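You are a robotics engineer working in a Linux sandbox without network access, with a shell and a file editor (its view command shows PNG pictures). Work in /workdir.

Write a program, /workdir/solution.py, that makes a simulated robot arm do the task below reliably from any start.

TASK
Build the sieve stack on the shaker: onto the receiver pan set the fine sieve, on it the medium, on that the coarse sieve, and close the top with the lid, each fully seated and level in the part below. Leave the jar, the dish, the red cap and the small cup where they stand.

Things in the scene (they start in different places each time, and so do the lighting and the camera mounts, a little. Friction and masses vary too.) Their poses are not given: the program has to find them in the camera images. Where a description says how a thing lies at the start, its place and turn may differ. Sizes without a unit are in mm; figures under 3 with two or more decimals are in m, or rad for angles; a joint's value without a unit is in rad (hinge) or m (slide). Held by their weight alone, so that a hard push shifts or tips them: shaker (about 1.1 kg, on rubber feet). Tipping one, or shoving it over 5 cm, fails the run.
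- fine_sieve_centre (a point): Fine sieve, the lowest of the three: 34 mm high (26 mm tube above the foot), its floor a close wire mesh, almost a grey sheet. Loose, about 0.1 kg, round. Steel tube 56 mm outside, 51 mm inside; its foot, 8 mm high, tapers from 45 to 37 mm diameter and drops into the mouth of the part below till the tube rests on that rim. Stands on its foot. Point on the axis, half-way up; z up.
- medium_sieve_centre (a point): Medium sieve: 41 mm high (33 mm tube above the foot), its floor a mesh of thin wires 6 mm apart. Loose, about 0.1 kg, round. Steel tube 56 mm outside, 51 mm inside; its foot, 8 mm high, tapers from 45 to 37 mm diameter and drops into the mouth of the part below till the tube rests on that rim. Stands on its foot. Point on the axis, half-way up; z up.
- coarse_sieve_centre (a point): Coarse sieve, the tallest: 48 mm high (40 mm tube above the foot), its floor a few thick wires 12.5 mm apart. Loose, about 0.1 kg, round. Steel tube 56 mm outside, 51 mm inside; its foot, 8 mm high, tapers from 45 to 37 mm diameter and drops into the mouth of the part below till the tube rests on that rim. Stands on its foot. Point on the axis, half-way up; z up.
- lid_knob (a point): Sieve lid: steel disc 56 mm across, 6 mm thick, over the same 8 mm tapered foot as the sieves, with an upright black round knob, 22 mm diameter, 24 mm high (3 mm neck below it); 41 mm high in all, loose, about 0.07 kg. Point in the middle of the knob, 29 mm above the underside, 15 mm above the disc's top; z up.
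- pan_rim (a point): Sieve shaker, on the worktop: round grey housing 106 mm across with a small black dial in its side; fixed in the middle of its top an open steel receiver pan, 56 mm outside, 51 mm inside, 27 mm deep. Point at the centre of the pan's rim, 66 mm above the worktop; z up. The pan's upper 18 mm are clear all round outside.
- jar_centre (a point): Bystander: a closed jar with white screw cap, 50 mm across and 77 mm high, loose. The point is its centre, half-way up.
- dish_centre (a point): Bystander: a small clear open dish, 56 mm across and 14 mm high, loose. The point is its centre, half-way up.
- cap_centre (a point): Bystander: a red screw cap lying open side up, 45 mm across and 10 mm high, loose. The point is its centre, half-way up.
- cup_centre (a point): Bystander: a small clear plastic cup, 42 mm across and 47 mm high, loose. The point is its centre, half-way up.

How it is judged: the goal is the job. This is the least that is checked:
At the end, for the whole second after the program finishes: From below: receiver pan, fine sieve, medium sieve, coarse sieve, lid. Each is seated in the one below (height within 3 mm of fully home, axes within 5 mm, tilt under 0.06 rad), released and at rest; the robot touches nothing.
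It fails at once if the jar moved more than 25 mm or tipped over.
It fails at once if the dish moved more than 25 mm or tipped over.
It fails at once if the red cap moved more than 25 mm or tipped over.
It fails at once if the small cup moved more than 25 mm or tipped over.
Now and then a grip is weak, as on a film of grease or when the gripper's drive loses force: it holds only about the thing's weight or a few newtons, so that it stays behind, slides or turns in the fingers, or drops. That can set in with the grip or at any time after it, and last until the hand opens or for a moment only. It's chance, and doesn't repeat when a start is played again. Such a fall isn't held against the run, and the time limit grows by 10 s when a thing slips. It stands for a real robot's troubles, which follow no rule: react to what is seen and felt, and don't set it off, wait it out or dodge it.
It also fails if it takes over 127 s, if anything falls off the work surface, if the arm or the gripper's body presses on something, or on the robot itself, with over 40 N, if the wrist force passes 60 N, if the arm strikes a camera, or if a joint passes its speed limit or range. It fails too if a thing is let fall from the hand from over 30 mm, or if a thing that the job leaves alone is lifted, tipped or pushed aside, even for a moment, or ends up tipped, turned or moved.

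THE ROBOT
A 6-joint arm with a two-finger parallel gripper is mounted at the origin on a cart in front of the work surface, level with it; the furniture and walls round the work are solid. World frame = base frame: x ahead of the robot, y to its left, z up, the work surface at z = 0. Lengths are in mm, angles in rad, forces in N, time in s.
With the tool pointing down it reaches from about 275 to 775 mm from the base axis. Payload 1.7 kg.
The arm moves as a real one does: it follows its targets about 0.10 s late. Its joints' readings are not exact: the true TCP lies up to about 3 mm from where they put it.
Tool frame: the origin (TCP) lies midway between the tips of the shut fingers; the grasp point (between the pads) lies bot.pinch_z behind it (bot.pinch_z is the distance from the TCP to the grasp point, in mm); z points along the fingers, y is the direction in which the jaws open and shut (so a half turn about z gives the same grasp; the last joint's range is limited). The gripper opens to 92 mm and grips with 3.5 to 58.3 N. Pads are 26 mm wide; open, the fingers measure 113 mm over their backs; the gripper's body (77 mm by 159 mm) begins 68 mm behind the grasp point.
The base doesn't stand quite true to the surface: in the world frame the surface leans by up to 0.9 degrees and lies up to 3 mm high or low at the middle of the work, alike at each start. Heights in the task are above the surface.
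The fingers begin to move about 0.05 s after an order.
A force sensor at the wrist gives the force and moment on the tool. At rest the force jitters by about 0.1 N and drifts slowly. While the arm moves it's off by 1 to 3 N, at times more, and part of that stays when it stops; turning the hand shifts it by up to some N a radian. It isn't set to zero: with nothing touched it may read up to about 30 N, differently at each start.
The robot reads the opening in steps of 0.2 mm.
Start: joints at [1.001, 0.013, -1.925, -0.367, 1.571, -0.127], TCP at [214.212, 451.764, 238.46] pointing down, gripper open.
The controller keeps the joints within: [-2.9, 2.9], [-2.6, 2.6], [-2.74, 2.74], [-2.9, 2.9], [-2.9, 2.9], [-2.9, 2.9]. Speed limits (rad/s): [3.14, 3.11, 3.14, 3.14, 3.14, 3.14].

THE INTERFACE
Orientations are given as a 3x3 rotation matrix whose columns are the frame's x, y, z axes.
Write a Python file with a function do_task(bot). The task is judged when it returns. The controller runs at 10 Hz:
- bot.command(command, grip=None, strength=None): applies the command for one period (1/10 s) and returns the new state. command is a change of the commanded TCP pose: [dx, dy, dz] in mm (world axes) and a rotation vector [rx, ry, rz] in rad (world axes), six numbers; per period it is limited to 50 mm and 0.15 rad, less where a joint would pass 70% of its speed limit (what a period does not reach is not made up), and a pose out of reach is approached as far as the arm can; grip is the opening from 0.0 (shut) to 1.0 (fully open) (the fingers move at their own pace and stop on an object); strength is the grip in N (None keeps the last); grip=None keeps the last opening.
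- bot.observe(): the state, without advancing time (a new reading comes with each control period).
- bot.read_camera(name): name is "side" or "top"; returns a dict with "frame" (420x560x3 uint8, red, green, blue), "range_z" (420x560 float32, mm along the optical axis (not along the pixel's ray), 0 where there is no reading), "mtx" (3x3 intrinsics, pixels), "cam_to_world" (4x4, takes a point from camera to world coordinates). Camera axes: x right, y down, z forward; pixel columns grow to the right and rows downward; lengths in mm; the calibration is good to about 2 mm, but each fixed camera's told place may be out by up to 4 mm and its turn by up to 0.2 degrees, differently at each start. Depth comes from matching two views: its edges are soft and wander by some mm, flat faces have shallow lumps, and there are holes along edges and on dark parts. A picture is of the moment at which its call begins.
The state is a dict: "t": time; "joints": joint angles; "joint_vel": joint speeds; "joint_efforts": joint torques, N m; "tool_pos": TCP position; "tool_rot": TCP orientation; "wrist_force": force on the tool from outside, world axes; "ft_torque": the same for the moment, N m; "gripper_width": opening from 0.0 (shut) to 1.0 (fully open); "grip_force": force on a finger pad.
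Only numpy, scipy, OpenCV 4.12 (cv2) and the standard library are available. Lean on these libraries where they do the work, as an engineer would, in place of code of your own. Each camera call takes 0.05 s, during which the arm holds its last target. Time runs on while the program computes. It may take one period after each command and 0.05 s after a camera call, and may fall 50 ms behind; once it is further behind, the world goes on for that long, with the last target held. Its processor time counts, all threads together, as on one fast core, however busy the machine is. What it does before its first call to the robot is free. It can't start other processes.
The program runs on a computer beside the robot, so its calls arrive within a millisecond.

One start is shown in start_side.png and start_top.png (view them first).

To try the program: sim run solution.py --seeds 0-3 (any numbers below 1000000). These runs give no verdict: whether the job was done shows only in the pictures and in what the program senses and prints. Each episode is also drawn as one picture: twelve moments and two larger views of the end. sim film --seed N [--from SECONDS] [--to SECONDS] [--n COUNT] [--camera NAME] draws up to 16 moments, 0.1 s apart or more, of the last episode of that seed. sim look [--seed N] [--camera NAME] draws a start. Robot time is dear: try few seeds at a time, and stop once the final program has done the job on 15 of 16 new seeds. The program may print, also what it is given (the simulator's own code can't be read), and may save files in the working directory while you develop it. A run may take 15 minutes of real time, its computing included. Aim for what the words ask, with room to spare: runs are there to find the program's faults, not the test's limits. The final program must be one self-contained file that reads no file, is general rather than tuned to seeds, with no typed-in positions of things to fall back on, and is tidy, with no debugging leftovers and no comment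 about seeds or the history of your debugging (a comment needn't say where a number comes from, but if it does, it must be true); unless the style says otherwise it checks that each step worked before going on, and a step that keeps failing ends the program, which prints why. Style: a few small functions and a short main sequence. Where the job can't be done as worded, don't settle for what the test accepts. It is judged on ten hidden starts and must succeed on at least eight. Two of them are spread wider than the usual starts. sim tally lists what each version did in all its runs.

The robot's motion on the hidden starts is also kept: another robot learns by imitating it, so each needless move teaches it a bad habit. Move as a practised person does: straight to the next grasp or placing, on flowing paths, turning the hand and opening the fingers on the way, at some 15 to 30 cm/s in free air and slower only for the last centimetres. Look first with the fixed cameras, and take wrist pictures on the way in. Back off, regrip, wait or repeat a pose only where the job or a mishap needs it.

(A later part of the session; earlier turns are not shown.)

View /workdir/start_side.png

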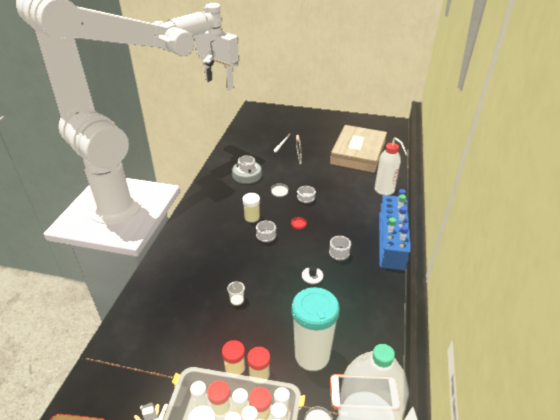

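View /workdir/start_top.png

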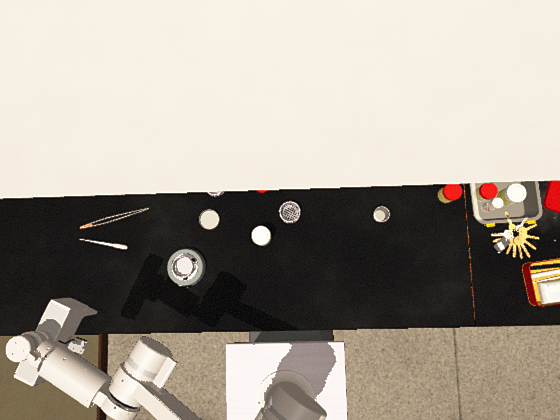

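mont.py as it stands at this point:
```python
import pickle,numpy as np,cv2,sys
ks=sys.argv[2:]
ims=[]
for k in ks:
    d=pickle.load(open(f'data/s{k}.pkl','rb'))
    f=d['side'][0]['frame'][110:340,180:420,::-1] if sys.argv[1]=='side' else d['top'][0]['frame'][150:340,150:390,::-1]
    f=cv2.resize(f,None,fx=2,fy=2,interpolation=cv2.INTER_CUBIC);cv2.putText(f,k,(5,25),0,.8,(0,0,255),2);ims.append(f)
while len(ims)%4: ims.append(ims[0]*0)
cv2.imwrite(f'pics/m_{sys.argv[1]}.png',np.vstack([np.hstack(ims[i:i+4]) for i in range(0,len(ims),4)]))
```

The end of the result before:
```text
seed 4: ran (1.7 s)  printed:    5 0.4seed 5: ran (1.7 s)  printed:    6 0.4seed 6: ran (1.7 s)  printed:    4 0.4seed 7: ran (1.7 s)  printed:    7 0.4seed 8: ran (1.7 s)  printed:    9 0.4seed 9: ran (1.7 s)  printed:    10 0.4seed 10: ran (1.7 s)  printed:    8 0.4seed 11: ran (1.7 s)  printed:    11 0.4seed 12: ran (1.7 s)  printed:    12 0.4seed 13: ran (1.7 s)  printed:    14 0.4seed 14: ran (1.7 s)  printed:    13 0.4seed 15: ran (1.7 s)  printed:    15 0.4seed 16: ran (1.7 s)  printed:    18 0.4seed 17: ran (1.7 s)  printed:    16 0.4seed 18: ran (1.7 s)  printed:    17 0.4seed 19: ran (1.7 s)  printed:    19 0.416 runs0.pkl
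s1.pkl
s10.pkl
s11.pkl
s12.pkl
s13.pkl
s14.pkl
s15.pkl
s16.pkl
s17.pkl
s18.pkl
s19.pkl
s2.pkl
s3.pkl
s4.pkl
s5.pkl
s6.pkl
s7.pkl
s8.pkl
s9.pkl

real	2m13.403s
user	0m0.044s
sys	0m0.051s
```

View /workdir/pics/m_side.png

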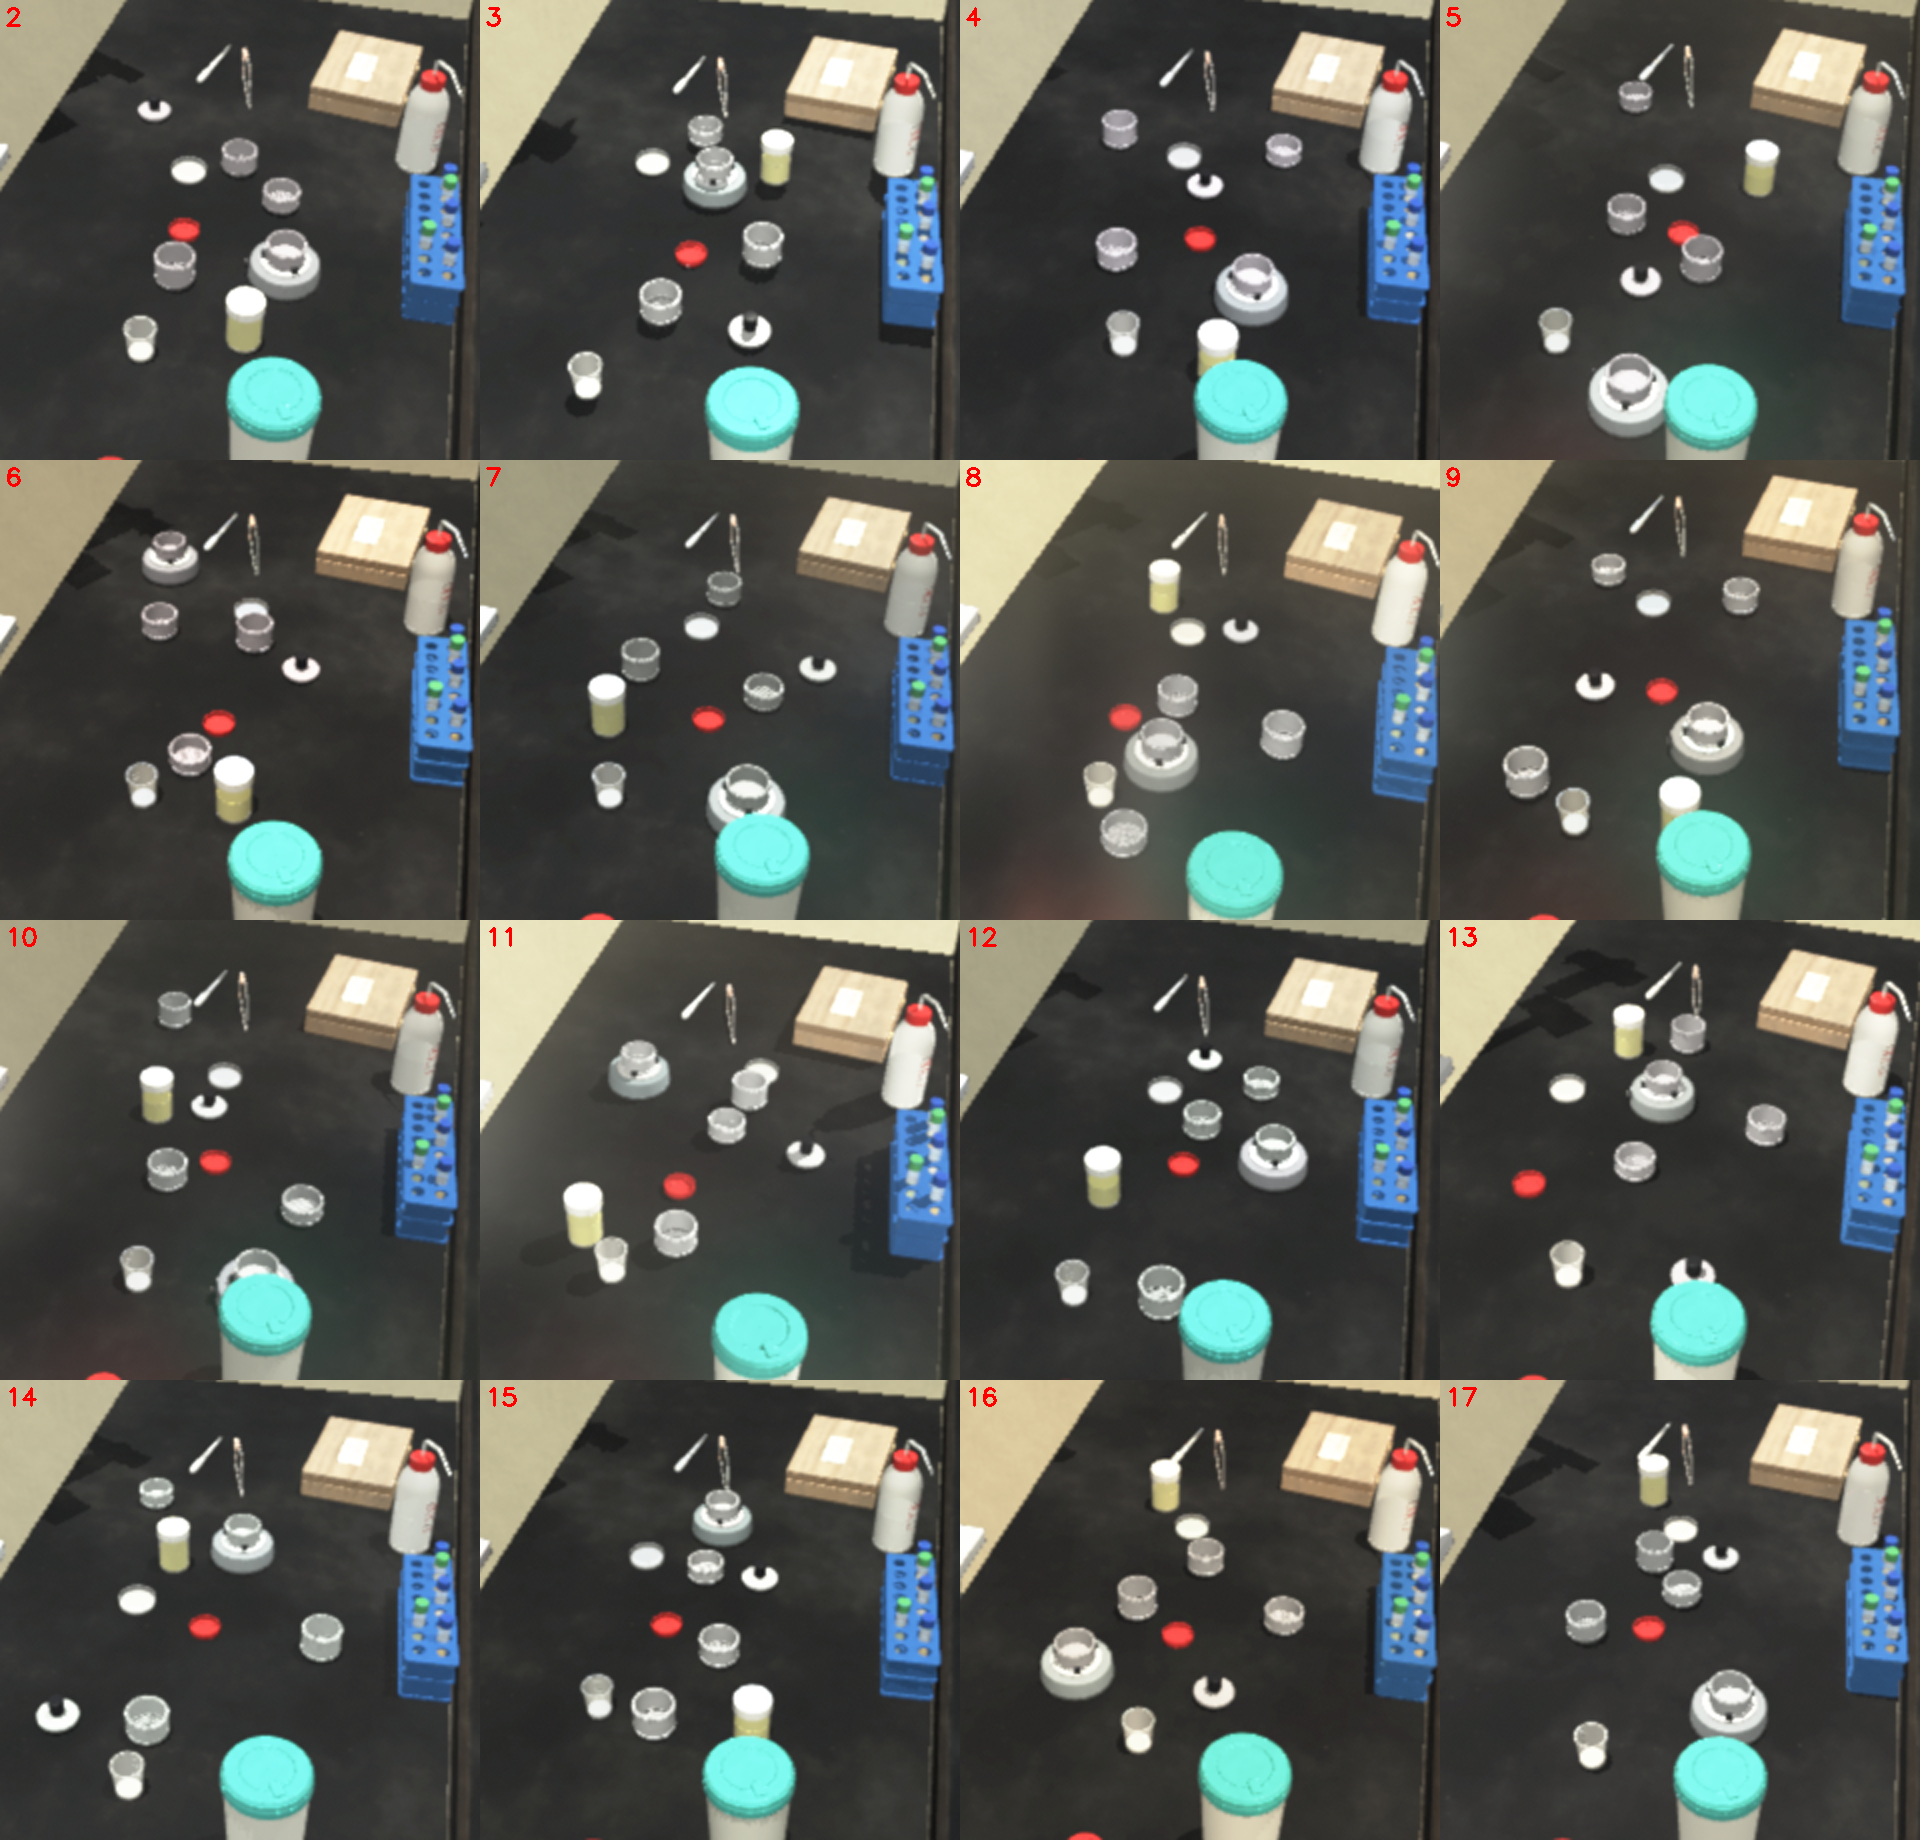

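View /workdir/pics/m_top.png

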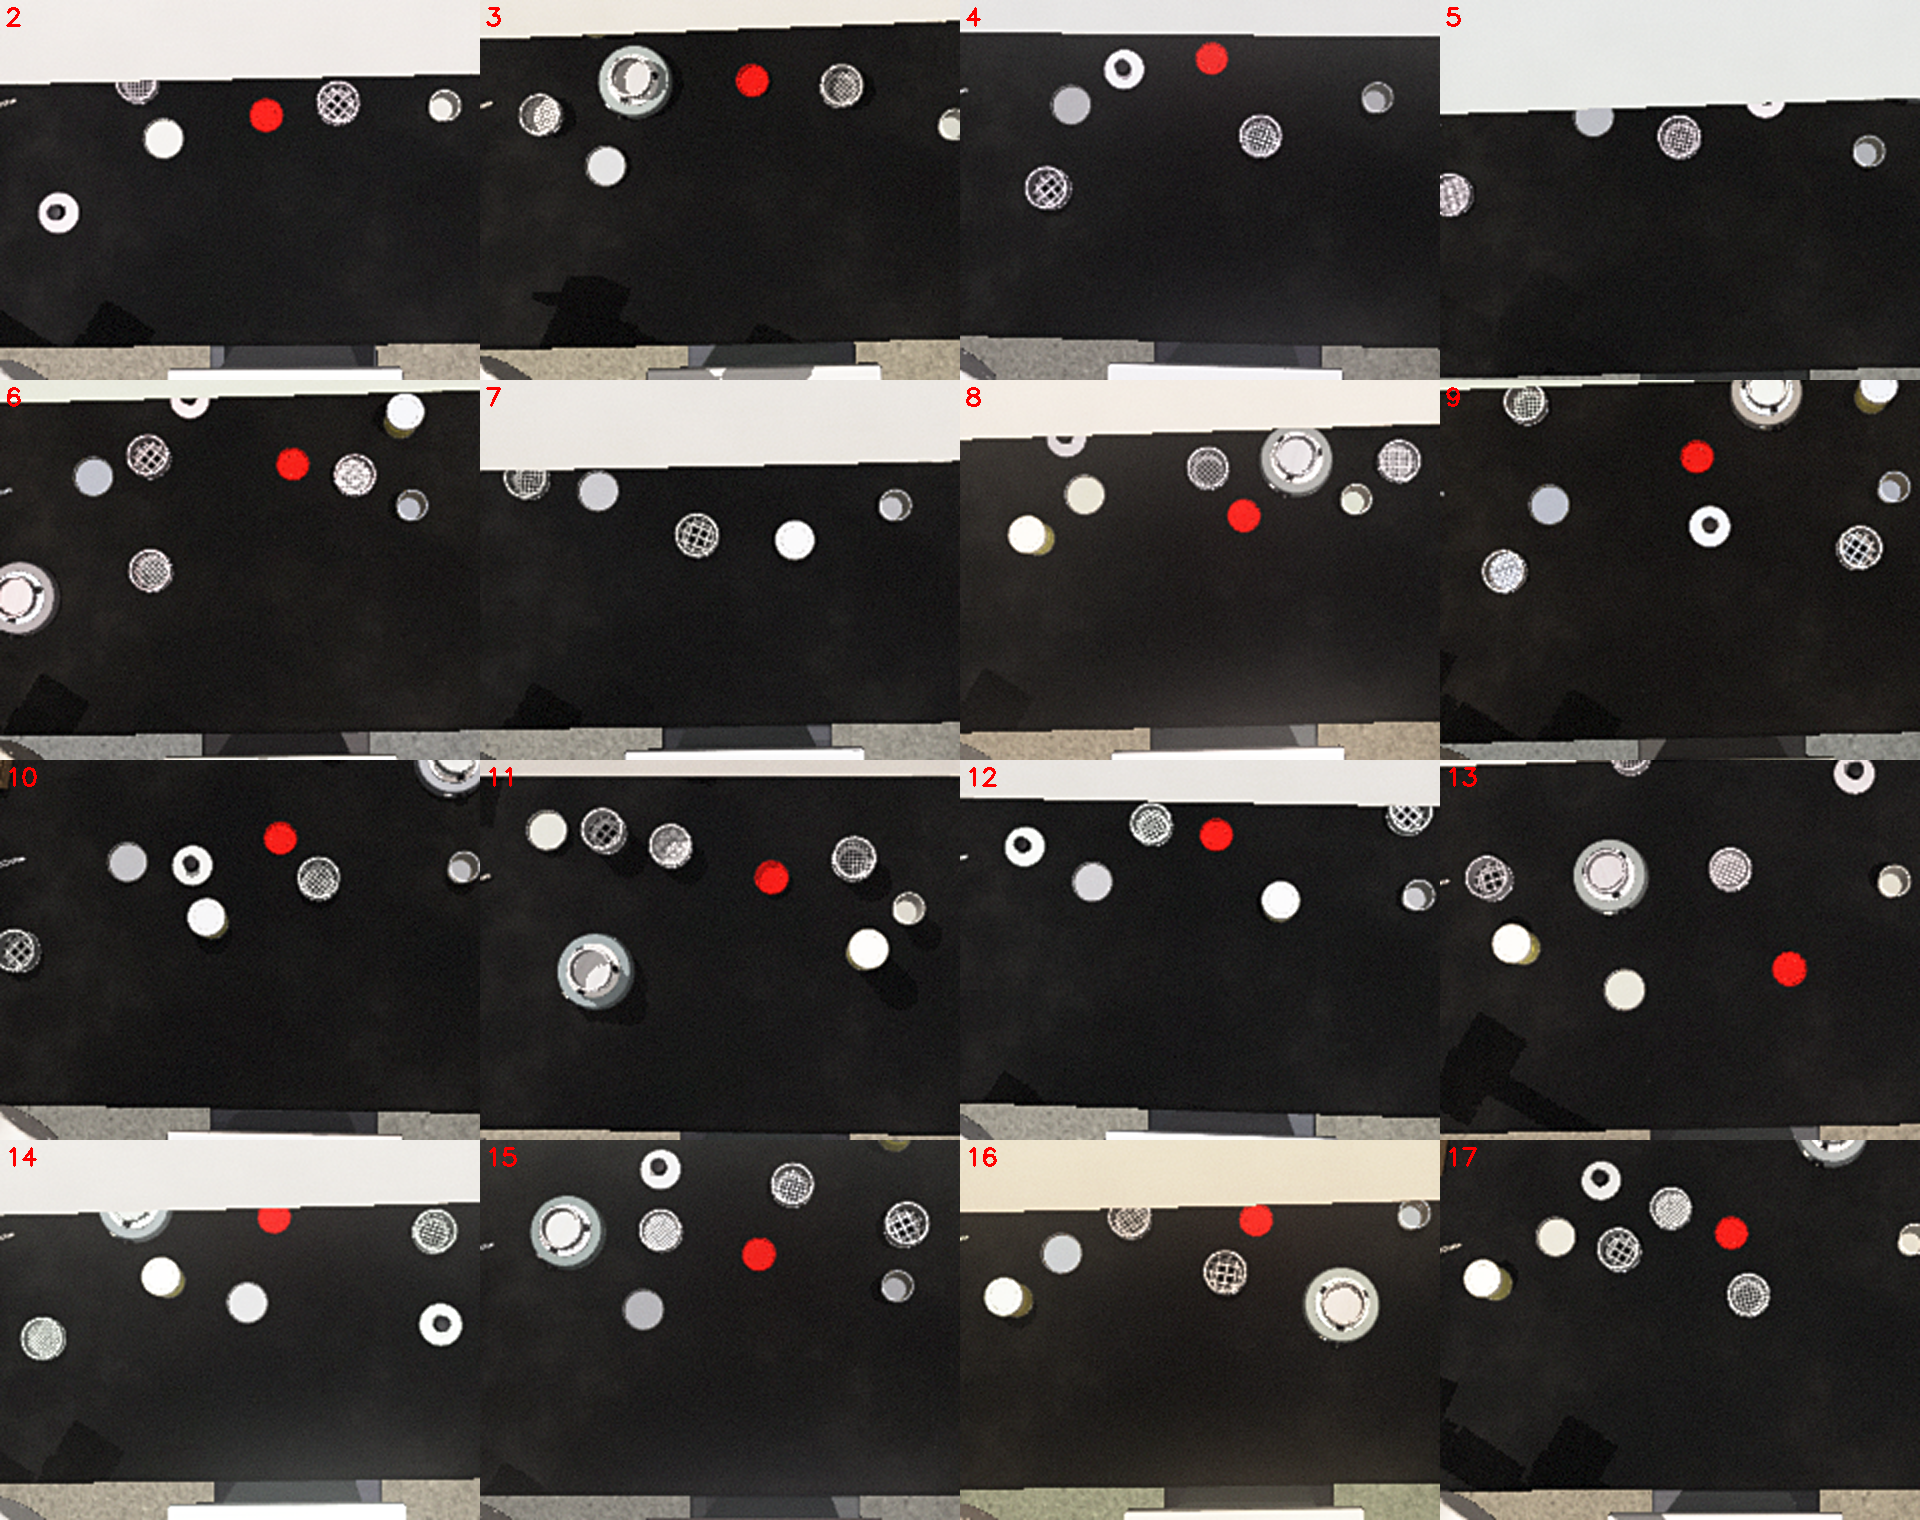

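```bash
cd /workdir; cat > geo.py <<'E'
import pickle,numpy as np,cv2,sys
np.set_printoptions(precision=3,suppress=True)
def cloud(c,r=None):
    r=c['range_z'] if r is None else r;K=c['mtx'];T=c['cam_to_world']
    v,u=np.mgrid[:420,:560]
    return np.stack([(u-K[0,2])/K[0,0]*r,(v-K[1,2])/K[1,1]*r,r],-1)@T[:3,:3].T+T[:3,3]
if __name__=='__main__':
  H=np.full((700,600),-50.)
  for k in range(20):
    d=pickle.load(open(f'data/s{k}.pkl','rb'));o=[]
    for n in('side','top'):
        c=d[n][0];P=cloud(c);m=(c['range_z']>0)&(abs(P[...,2])<25)&(P[...,0]>300)&(P[...,0]<720)&(abs(P[...,1])<400)&(c['frame'].max(2)<90)
        Q=P[m];A=np.c_[Q[:,0]-500,Q[:,1],np.ones(len(Q))];w=np.ones(len(Q),bool)
        for i in range(4):
            p=np.linalg.lstsq(A[w],Q[w,2],rcond=None)[0];e=Q[:,2]-A@p;w=abs(e)<2.5*e[w].std()
        o+=[p*[1000,1000,1],round(e[w].std(),2)]
        if k==0:
            a=d[n][0]['range_z'];b=d[n][1]['range_z'];print('frame-to-frame',(a-b)[m&(b>0)].std(),(d[n][0]['frame'].astype(int)-d[n][3]['frame'])[m].std())
            if n=='top':print('cupboard',P[50,280],P[150,280],P[160,100])
        if k<1:
            Q=P[c['range_z']>0];i=((700-Q[:,1])/2).astype(int);j=(Q[:,0]/2).astype(int);ok=(i>=0)&(i<700)&(j>=0)&(j<600)&(Q[:,2]<400)
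            np.maximum.at(H,(i[ok],j[ok]),Q[ok,2])
    print(k,*o)
  im=cv2.applyColorMap(np.clip(cv2.dilate(H,np.ones((2,2)))+20,0,255).astype(np.uint8),cv2.COLORMAP_JET)
  for x in range(0,1200,100):cv2.putText(im,str(x),(x//2,10),0,.35,(255,255,255));im[::4,x//2]=255
  for y in range(-600,700,100):cv2.putText(im,str(y),(0,(700-y)//2),0,.35,(255,255,255));im[(700-y)//2,::4]=255
  cv2.imwrite('pics/h.png',cv2.resize(im,None,fx=1.6,fy=1.6))
  d=pickle.load(open(f'data/s1.pkl','rb'))
  cv2.imwrite('pics/g.png',np.hstack([cv2.resize(d['side'][0]['frame'][0:120,150:270,::-1],None,fx=6,fy=6),cv2.resize(d['top'][0]['frame'][290:410,0:120,::-1],None,fx=6,fy=6)]))
E
python3 geo.py
```

View /workdir/pics/h.png

View /workdir/pics/g.png

```text
frame-to-frame 5.5469804 0.7536024260366104
frame-to-frame 5.239652 4.614432863453548
cupboard [ 429.873  -32.127 1186.879] [ 396.624  -30.428 1161.608] [ 394.538   46.934 1162.009]
0 [-10.39    7.839  -0.939] 3.13 [-13.761  10.744  -0.681] 3.51
1 [-15.214  13.188   1.553] 2.97 [-11.322   8.833  -0.728] 3.44
2 [-8.877  5.902  2.412] 3.11 [-9.596  6.454 -3.925] 3.76
3 [-11.219  12.391  -2.245] 2.89 [-12.191  10.791  -7.148] 3.67
4 [-11.922  10.306   6.626] 3.09 [-5.081  8.426  3.3  ] 3.67
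5 [-12.24   10.6     6.285] 2.98 [-10.433  10.157  -1.208] 3.53
6 [-16.091  12.072   3.001] 2.9 [-14.879   9.297 -10.362] 3.77
7 [-10.336   7.204  -3.084] 2.82 [-13.316   8.873   2.555] 3.54
8 [-18.146  11.275   2.822] 2.98 [-8.205 13.522  8.8  ] 3.55
9 [-13.397   6.718  -0.372] 2.9 [-12.767  11.188   3.245] 3.57
10 [-12.982  13.122  -3.627] 3.14 [-9.539  8.628 -2.813] 3.67
11 [-10.233   9.486  -4.165] 2.93 [-13.889   9.335   1.242] 3.64
12 [-10.887   7.791  -0.326] 3.16 [-7.528 10.316  0.589] 3.54
13 [-11.664  10.506  -1.226] 2.8 [-10.669   9.715   3.932] 3.53
14 [-18.21    9.401   3.316] 3.04 [-15.362   9.6    -0.049] 3.47
15 [-13.42    8.941   3.113] 2.98 [-12.362   9.983   3.077] 3.49
16 [-10.908   7.471  -5.334] 3.13 [-16.093   9.89   -0.419] 3.43
17 [-12.992  10.743   4.826] 3.04 [-11.575  12.601  -0.707] 3.65
18 [-11.679   8.784  -2.072] 2.88 [-14.57    6.488   0.635] 3.48
19 [-14.556  11.15    2.644] 3.01 [-9.511 10.931 -1.659] 3.68
```

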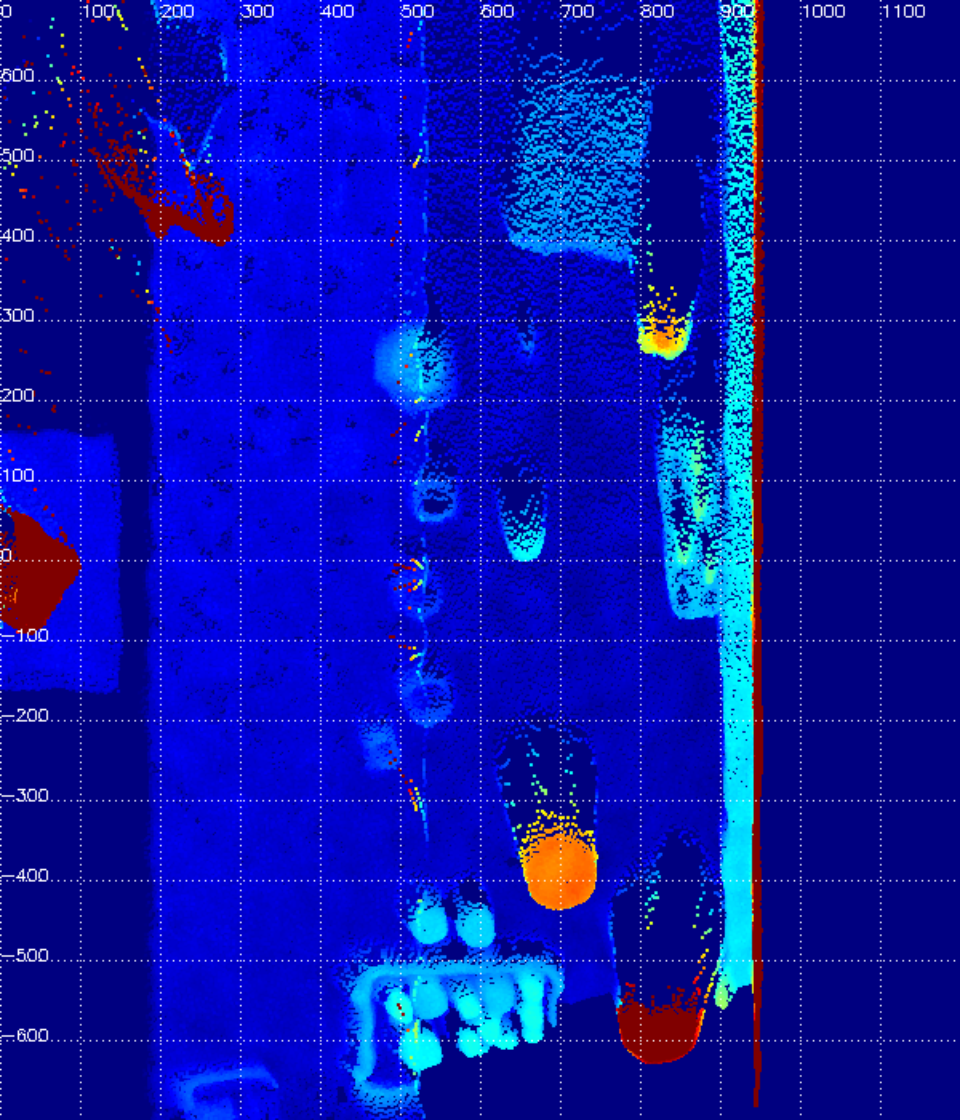

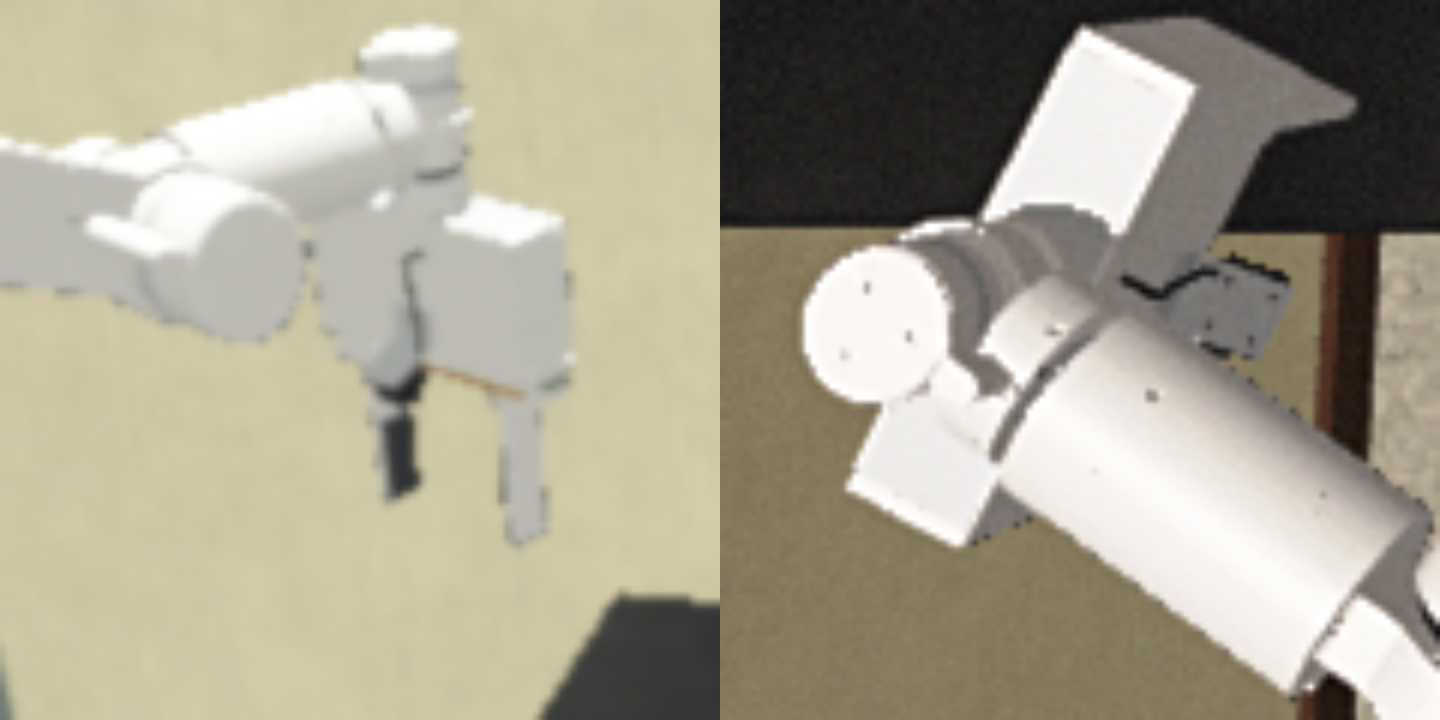

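```bash
cd /workdir; cat > z.py <<'E'
import pickle,numpy as np,cv2
def crop(k,n,x,y,w=80,h=60):
    d=pickle.load(open(f'data/s{k}.pkl','rb'));f=d[n][0]['frame'][y:y+h,x:x+w,::-1]
    return cv2.resize(f,None,fx=8,fy=8,interpolation=cv2.INTER_NEAREST)
cv2.imwrite('pics/z.png',np.vstack([np.hstack([crop(3,'side',260,160),crop(3,'side',255,235),crop(17,'side',265,165)]),np.hstack([crop(10,'side',275,240),crop(7,'side',245,155),crop(11,'side',240,165)]),np.hstack([crop(15,'top',165,150),crop(13,'side',270,255),crop(8,'side',235,230)])]))
E
python3 z.py
```

View /workdir/pics/z.png

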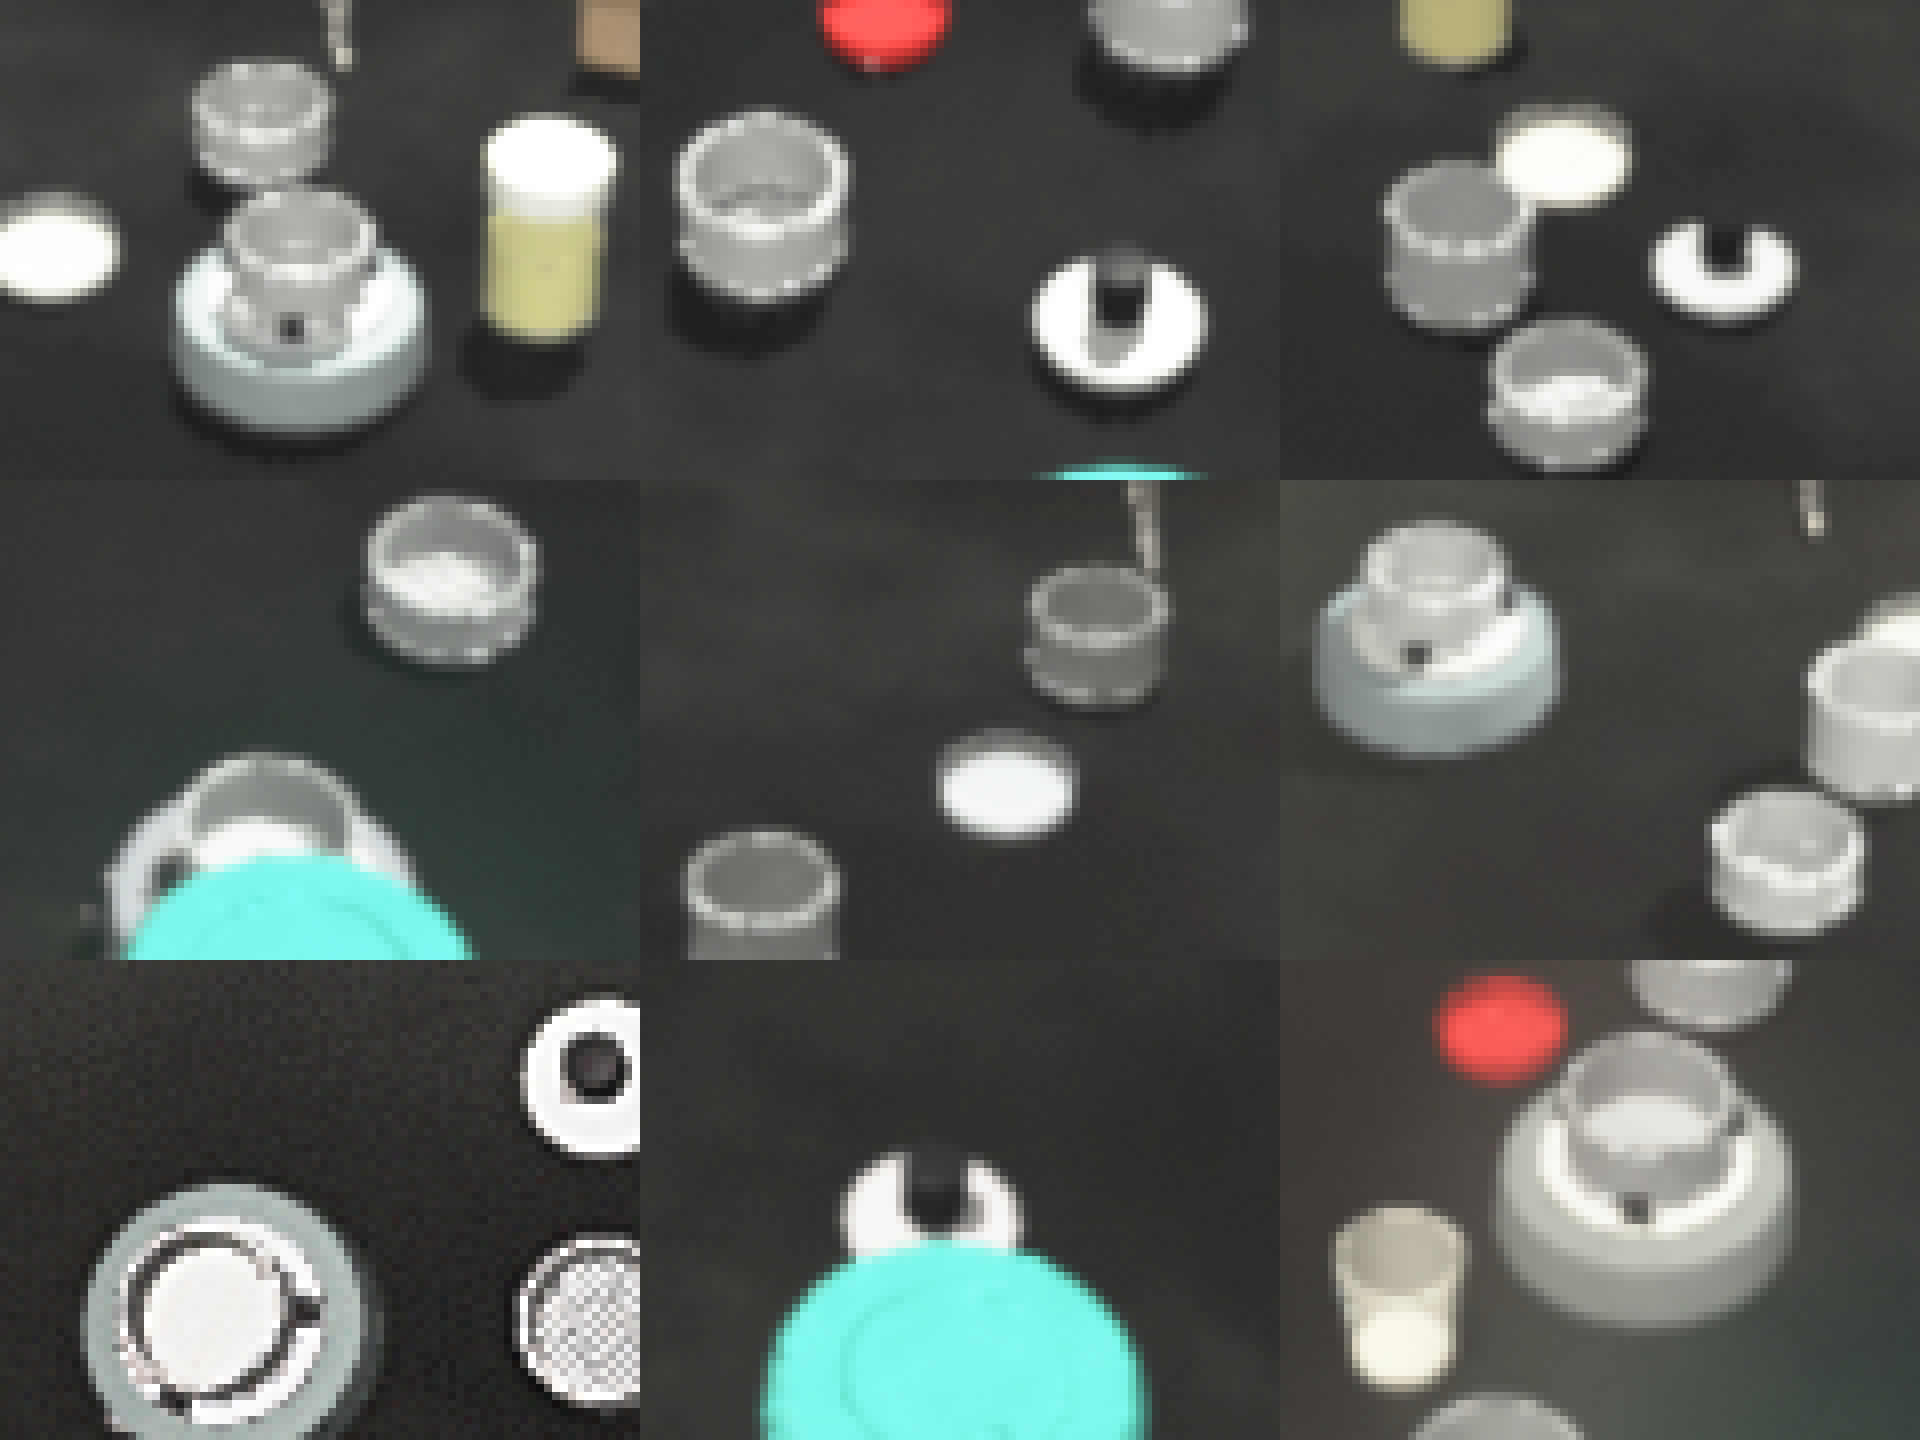

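```bash
cd /workdir; cat > per.py <<'E'
import cv2, numpy as np
from scipy.spatial.transform import Rotation
BENCH = np.eye(4)
BENCH[:3,:3] = Rotation.from_rotvec([0.0097, 0.0123, 0]).as_matrix()
BENCH[:3,3] = [0,0,6.5]
SHAPES = {
 "shaker": [(53,3),(53,28),(28,66)],
 "fine": [(28,8),(28,34)], "medium": [(28,8),(28,41)], "coarse": [(28,8),(28,48)],
 "lid": [(28,8),(28,14)],
 "jar": [(24,0),(25,77)], "dish": [(28,0),(28,8)], "cap": [(22.5,0),(22.5,10)], "cup": [(16,0),(21,47)]}
A=np.linspace(0,2*np.pi,40,endpoint=False); NORMALS=np.c_[np.cos(A),np.sin(A)].astype(np.float32)
class View:
    def __init__(s, shots):
        c=shots[0]; s.pose=np.linalg.inv(BENCH)@c['cam_to_world']; K=c['mtx']
        s.P=K@np.linalg.inv(s.pose)[:3]
        r=np.stack([c['range_z'] for c in shots]); s.range=r.sum(0)/np.maximum((r>0).sum(0),1)
        v,u=np.mgrid[:420,:560]
        s.cloud=(np.dstack([u,v,np.ones_like(u)])@(s.pose[:3,:3]@np.linalg.inv(K)).T)*s.range[...,None]+s.pose[:3,3]
        s.frame=np.mean([c['frame'] for c in shots],0).astype(np.float32)
        s.gray=s.frame.max(2)
        big=cv2.GaussianBlur(cv2.resize(s.gray,None,fx=3,fy=3,interpolation=cv2.INTER_CUBIC),(0,0),1.2)
        gx,gy=cv2.Sobel(big,-1,1,0,scale=3/8),cv2.Sobel(big,-1,0,1,scale=3/8)
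        peak=np.maximum(cv2.dilate(cv2.magnitude(gx,gy),np.ones((7,7))),15)
        s.edge=np.dstack([gx/peak,gy/peak])
    def project(s,p):
        q=p@s.P[:,:3].T+s.P[:,3]
        return q[...,:2]/q[...,2:],q[...,2]
    def outline(s,shape,xy):
        best=None
        for r,z in shape:
            c,d=s.project(np.c_[xy,np.full(len(xy),z)])
            J=(s.P[:2,:2]-c[:,:,None]*s.P[2,:2])/d[:,None,None]
            w=NORMALS@J; w*=r/np.linalg.norm(w,axis=2,keepdims=True)
            dd=d[:,None]+w@s.P[2,:2]
            p=c[:,None]+w@J.transpose(0,2,1)*(d[:,None]/dd)[...,None]
            q=np.dstack([p,dd,(p*NORMALS).sum(2)])
            best=q if best is None else np.where(q[...,3:]>best[...,3:],q,best)
        return best[...,:2].astype(np.float32),best[...,2]
    def score(s,shape,xy):
        p,d=s.outline(shape,xy)
        e=-(cv2.remap(s.edge,p*3+1,None,cv2.INTER_LINEAR)*NORMALS).sum(2)
        r=cv2.remap(s.range.astype(np.float32),p,None,cv2.INTER_NEAREST)
        hid=(r>0)&(r<d-45)
        return np.where(hid,0.45,np.clip(e,0,1)**2).mean(1),1-hid.mean(1)
    def refine(s,shape,xy,reach=4):
        for span,step in((reach,1.5),(1.2,.4)):
            g=np.arange(-span,span+.01,step); c=xy+np.dstack(np.meshgrid(g,g)).reshape(-1,2)
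            sc,vis=s.score(shape,c); i=sc.argmax(); xy=c[i]
        return xy,sc[i],vis[i]
E
cat > t1.py <<'E'
from per import *
import pickle,time
np.set_printoptions(precision=2,suppress=True)
G=np.dstack(np.meshgrid(np.arange(300,760,4.),np.arange(-400,440,4.))).reshape(-1,2)
for k in [0,1,10,11,13,17]:
    d=pickle.load(open(f'data/s{k}.pkl','rb'));t=time.time();V=View(d['side']);t1=time.time()
    print(k)
    for n,sh in SHAPES.items():
        p,_=V.project(np.c_[G,np.full(len(G),sh[-1][1]/2)])
        m=cv2.dilate(V.gray,np.ones((9,9)))[p[:,1].astype(int),p[:,0].astype(int)]>95
        g=G[m];sc,_=V.score(sh,g);o=[]
        for j in range(4):
            i=sc.argmax();xy,s,vis=V.refine(sh,g[i]);o.append(f'({xy[0]:.0f},{xy[1]:.0f}) {s:.2f} v{vis:.1f}');sc[np.hypot(*(g-g[i]).T)<45]=0
        print('  ',n.ljust(7),' | '.join(o))
    print(t1-t,time.time()-t1,len(g))
E
python3 t1.py
```

```text
0
   shaker  (526,244) 0.58 v1.0 | (690,-274) 0.56 v0.3 | (688,-318) 0.44 v0.2 | (688,-378) 0.36 v0.7
   fine    (523,-47) 0.75 v1.0 | (652,70) 0.60 v0.8 | (517,289) 0.56 v0.5 | (706,-256) 0.52 v0.2
   medium  (534,-176) 0.76 v1.0 | (524,-51) 0.59 v1.0 | (518,278) 0.56 v0.5 | (706,-262) 0.52 v0.2
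   coarse  (546,72) 0.78 v1.0 | (535,-178) 0.57 v1.0 | (521,268) 0.53 v0.7 | (666,-270) 0.51 v0.2
   lid     (662,267) 0.81 v1.0 | (435,122) 0.66 v1.0 | (517,-25) 0.66 v1.0 | (650,94) 0.73 v0.7
   jar     (657,24) 0.87 v1.0 | (710,-289) 0.52 v0.2 | (664,-296) 0.51 v0.2 | (716,-348) 0.49 v0.1
   dish    (661,276) 0.75 v1.0 | (648,101) 0.70 v0.6 | (430,136) 0.67 v1.0 | (535,122) 0.61 v0.7
   cap     (670,-64) 0.85 v1.0 | (657,22) 0.64 v0.9 | (433,126) 0.63 v1.0 | (643,102) 0.58 v0.3
   cup     (479,-237) 0.85 v1.0 | (720,-277) 0.52 v0.2 | (650,63) 0.51 v0.6 | (653,-284) 0.51 v0.2
0.9510140419006348 1.153444528579712 8813
1
   shaker  (643,269) 0.66 v1.0 | (689,-266) 0.53 v0.3 | (690,-308) 0.43 v0.3 | (685,-374) 0.35 v0.7
   fine    (553,-222) 0.76 v1.0 | (446,361) 0.63 v0.8 | (638,316) 0.56 v0.5 | (660,-253) 0.52 v0.2
   medium  (448,350) 0.64 v0.8 | (402,162) 0.72 v1.0 | (640,306) 0.56 v0.5 | (713,-268) 0.53 v0.2
   coarse  (403,156) 0.59 v1.0 | (676,-162) 0.67 v0.9 | (451,340) 0.58 v0.9 | (640,295) 0.55 v0.5
   lid     (671,62) 0.80 v1.0 | (563,156) 0.70 v1.0 | (548,-204) 0.64 v1.0 | (439,393) 0.71 v0.7
   jar     (460,300) 0.82 v1.0 | (659,-294) 0.53 v0.2 | (715,-292) 0.55 v0.3 | (678,-186) 0.51 v0.6
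   dish    (436,402) 0.68 v0.7 | (561,167) 0.65 v1.0 | (670,70) 0.76 v1.0 | (389,208) 0.59 v0.6
   cap     (496,19) 0.79 v1.0 | (459,299) 0.64 v0.9 | (442,403) 0.58 v0.3 | (668,304) 0.57 v0.4
   cup     (488,-172) 0.82 v1.0 | (656,-260) 0.52 v0.2 | (714,-259) 0.52 v0.2 | (668,-356) 0.48 v0.1
0.2862255573272705 1.0100626945495605 8934
10
   shaker  (683,-263) 0.50 v0.4 | (683,-313) 0.41 v0.3 | (661,-229) 0.43 v0.6 | (683,-374) 0.35 v0.7
   fine    (415,160) 0.62 v0.8 | (709,-266) 0.54 v0.2 | (694,-62) 0.67 v1.0 | (707,-326) 0.50 v0.2
   medium  (490,-43) 0.68 v1.0 | (700,-252) 0.52 v0.2 | (657,-205) 0.54 v0.5 | (417,150) 0.57 v1.0
   coarse  (385,375) 0.63 v1.0 | (492,-47) 0.58 v1.0 | (420,142) 0.56 v1.0 | (708,-272) 0.51 v0.2
   lid     (510,135) 0.80 v1.0 | (516,219) 0.64 v1.0 | (692,-39) 0.64 v1.0 | (406,187) 0.72 v0.6
   jar     (431,107) 0.89 v1.0 | (704,-281) 0.51 v0.2 | (656,-300) 0.48 v0.2 | (668,-345) 0.48 v0.1
   dish    (507,144) 0.74 v1.0 | (403,195) 0.70 v0.6 | (691,-32) 0.64 v1.0 | (512,235) 0.61 v1.0
   cap     (515,224) 0.69 v1.0 | (549,15) 0.71 v1.0 | (399,196) 0.58 v0.3 | (431,106) 0.59 v1.0
   cup     (506,-238) 0.85 v1.0 | (418,152) 0.51 v0.6 | (659,-232) 0.54 v0.4 | (715,-270) 0.51 v0.2
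0.11191821098327637 0.9511868953704834 8051
11
   shaker  (389,224) 0.65 v1.0 | (691,-266) 0.56 v0.4 | (688,-315) 0.42 v0.2 | (709,-372) 0.34 v0.7
   fine    (563,122) 0.76 v1.0 | (375,270) 0.62 v0.5 | (403,-101) 0.61 v0.8 | (661,-254) 0.53 v0.2
   medium  (546,-128) 0.77 v1.0 | (379,261) 0.60 v0.5 | (716,-268) 0.53 v0.2 | (563,120) 0.53 v1.0
   coarse  (663,-266) 0.53 v0.2 | (716,-271) 0.53 v0.2 | (547,-133) 0.59 v1.0 | (382,248) 0.56 v0.8
   lid     (692,97) 0.81 v1.0 | (395,-81) 0.72 v0.7 | (560,148) 0.56 v1.0 | (371,296) 0.57 v0.3
   jar     (419,-141) 0.77 v1.0 | (664,-288) 0.54 v0.2 | (718,-291) 0.54 v0.3 | (676,-356) 0.48 v0.1
   dish    (692,105) 0.79 v1.0 | (392,-75) 0.71 v0.7 | (587,308) 0.60 v0.7 | (364,307) 0.56 v0.4
   cap     (522,-15) 0.85 v1.0 | (396,-72) 0.56 v0.2 | (591,296) 0.56 v0.8 | (370,310) 0.54 v0.3
   cup     (476,-199) 0.73 v1.0 | (656,-263) 0.53 v0.2 | (720,-264) 0.52 v0.2 | (671,-359) 0.49 v0.1
0.18921160697937012 1.019254446029663 8887
13
   shaker  (520,143) 0.61 v1.0 | (683,-282) 0.51 v0.2 | (683,-335) 0.40 v0.3 | (661,-245) 0.31 v0.6
   fine    (523,-24) 0.76 v1.0 | (409,324) 0.65 v0.8 | (656,-217) 0.58 v0.5 | (510,184) 0.61 v0.5
   medium  (691,110) 0.76 v1.0 | (412,313) 0.64 v0.8 | (524,-28) 0.57 v1.0 | (511,175) 0.55 v0.6
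   coarse  (520,304) 0.76 v1.0 | (691,106) 0.63 v1.0 | (415,303) 0.59 v0.9 | (708,-286) 0.51 v0.2
   lid     (400,353) 0.74 v0.7 | (370,115) 0.69 v1.0 | (688,144) 0.63 v1.0 | (516,-2) 0.67 v1.0
   jar     (427,264) 0.92 v1.0 | (711,-306) 0.52 v0.2 | (659,-317) 0.48 v0.1 | (713,-354) 0.49 v0.2
   dish    (397,363) 0.70 v0.7 | (687,152) 0.64 v1.0 | (366,125) 0.65 v1.0 | (652,-193) 0.61 v0.7
   cap     (387,-98) 0.82 v1.0 | (427,262) 0.69 v0.9 | (392,361) 0.60 v0.4 | (365,119) 0.58 v1.0
   cup     (497,-240) 0.85 v1.0 | (414,314) 0.53 v0.5 | (715,-287) 0.51 v0.2 | (716,-344) 0.49 v0.1
0.0535273551940918 0.9505105018615723 8878
17
   shaker  (687,-266) 0.57 v0.4 | (675,-152) 0.50 v0.8 | (686,-315) 0.41 v0.3 | (467,416) 0.39 v0.9
   fine    (565,75) 0.67 v1.0 | (672,-120) 0.54 v0.5 | (713,-268) 0.53 v0.3 | (655,-261) 0.52 v0.2
   medium  (440,-31) 0.69 v1.0 | (566,71) 0.65 v1.0 | (712,-270) 0.53 v0.3 | (451,381) 0.52 v0.8
   coarse  (442,-36) 0.65 v1.0 | (711,-273) 0.52 v0.3 | (505,147) 0.55 v1.0 | (663,-261) 0.52 v0.2
   lid     (560,100) 0.66 v1.0 | (532,232) 0.65 v1.0 | (610,178) 0.83 v1.0 | (442,424) 0.59 v0.7
   jar     (463,330) 0.72 v1.0 | (712,-289) 0.52 v0.2 | (664,-284) 0.52 v0.2 | (670,-344) 0.48 v0.1
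   dish    (609,186) 0.80 v0.9 | (559,108) 0.68 v1.0 | (439,434) 0.57 v0.7 | (429,6) 0.56 v0.7
   cap     (531,-5) 0.76 v1.0 | (464,329) 0.63 v0.8 | (445,433) 0.58 v0.3 | (529,239) 0.54 v1.0
   cup     (512,-257) 0.81 v1.0 | (714,-262) 0.53 v0.2 | (657,-256) 0.52 v0.2 | (652,-307) 0.49 v0.1
0.09314727783203125 0.8968467712402344 8266
```

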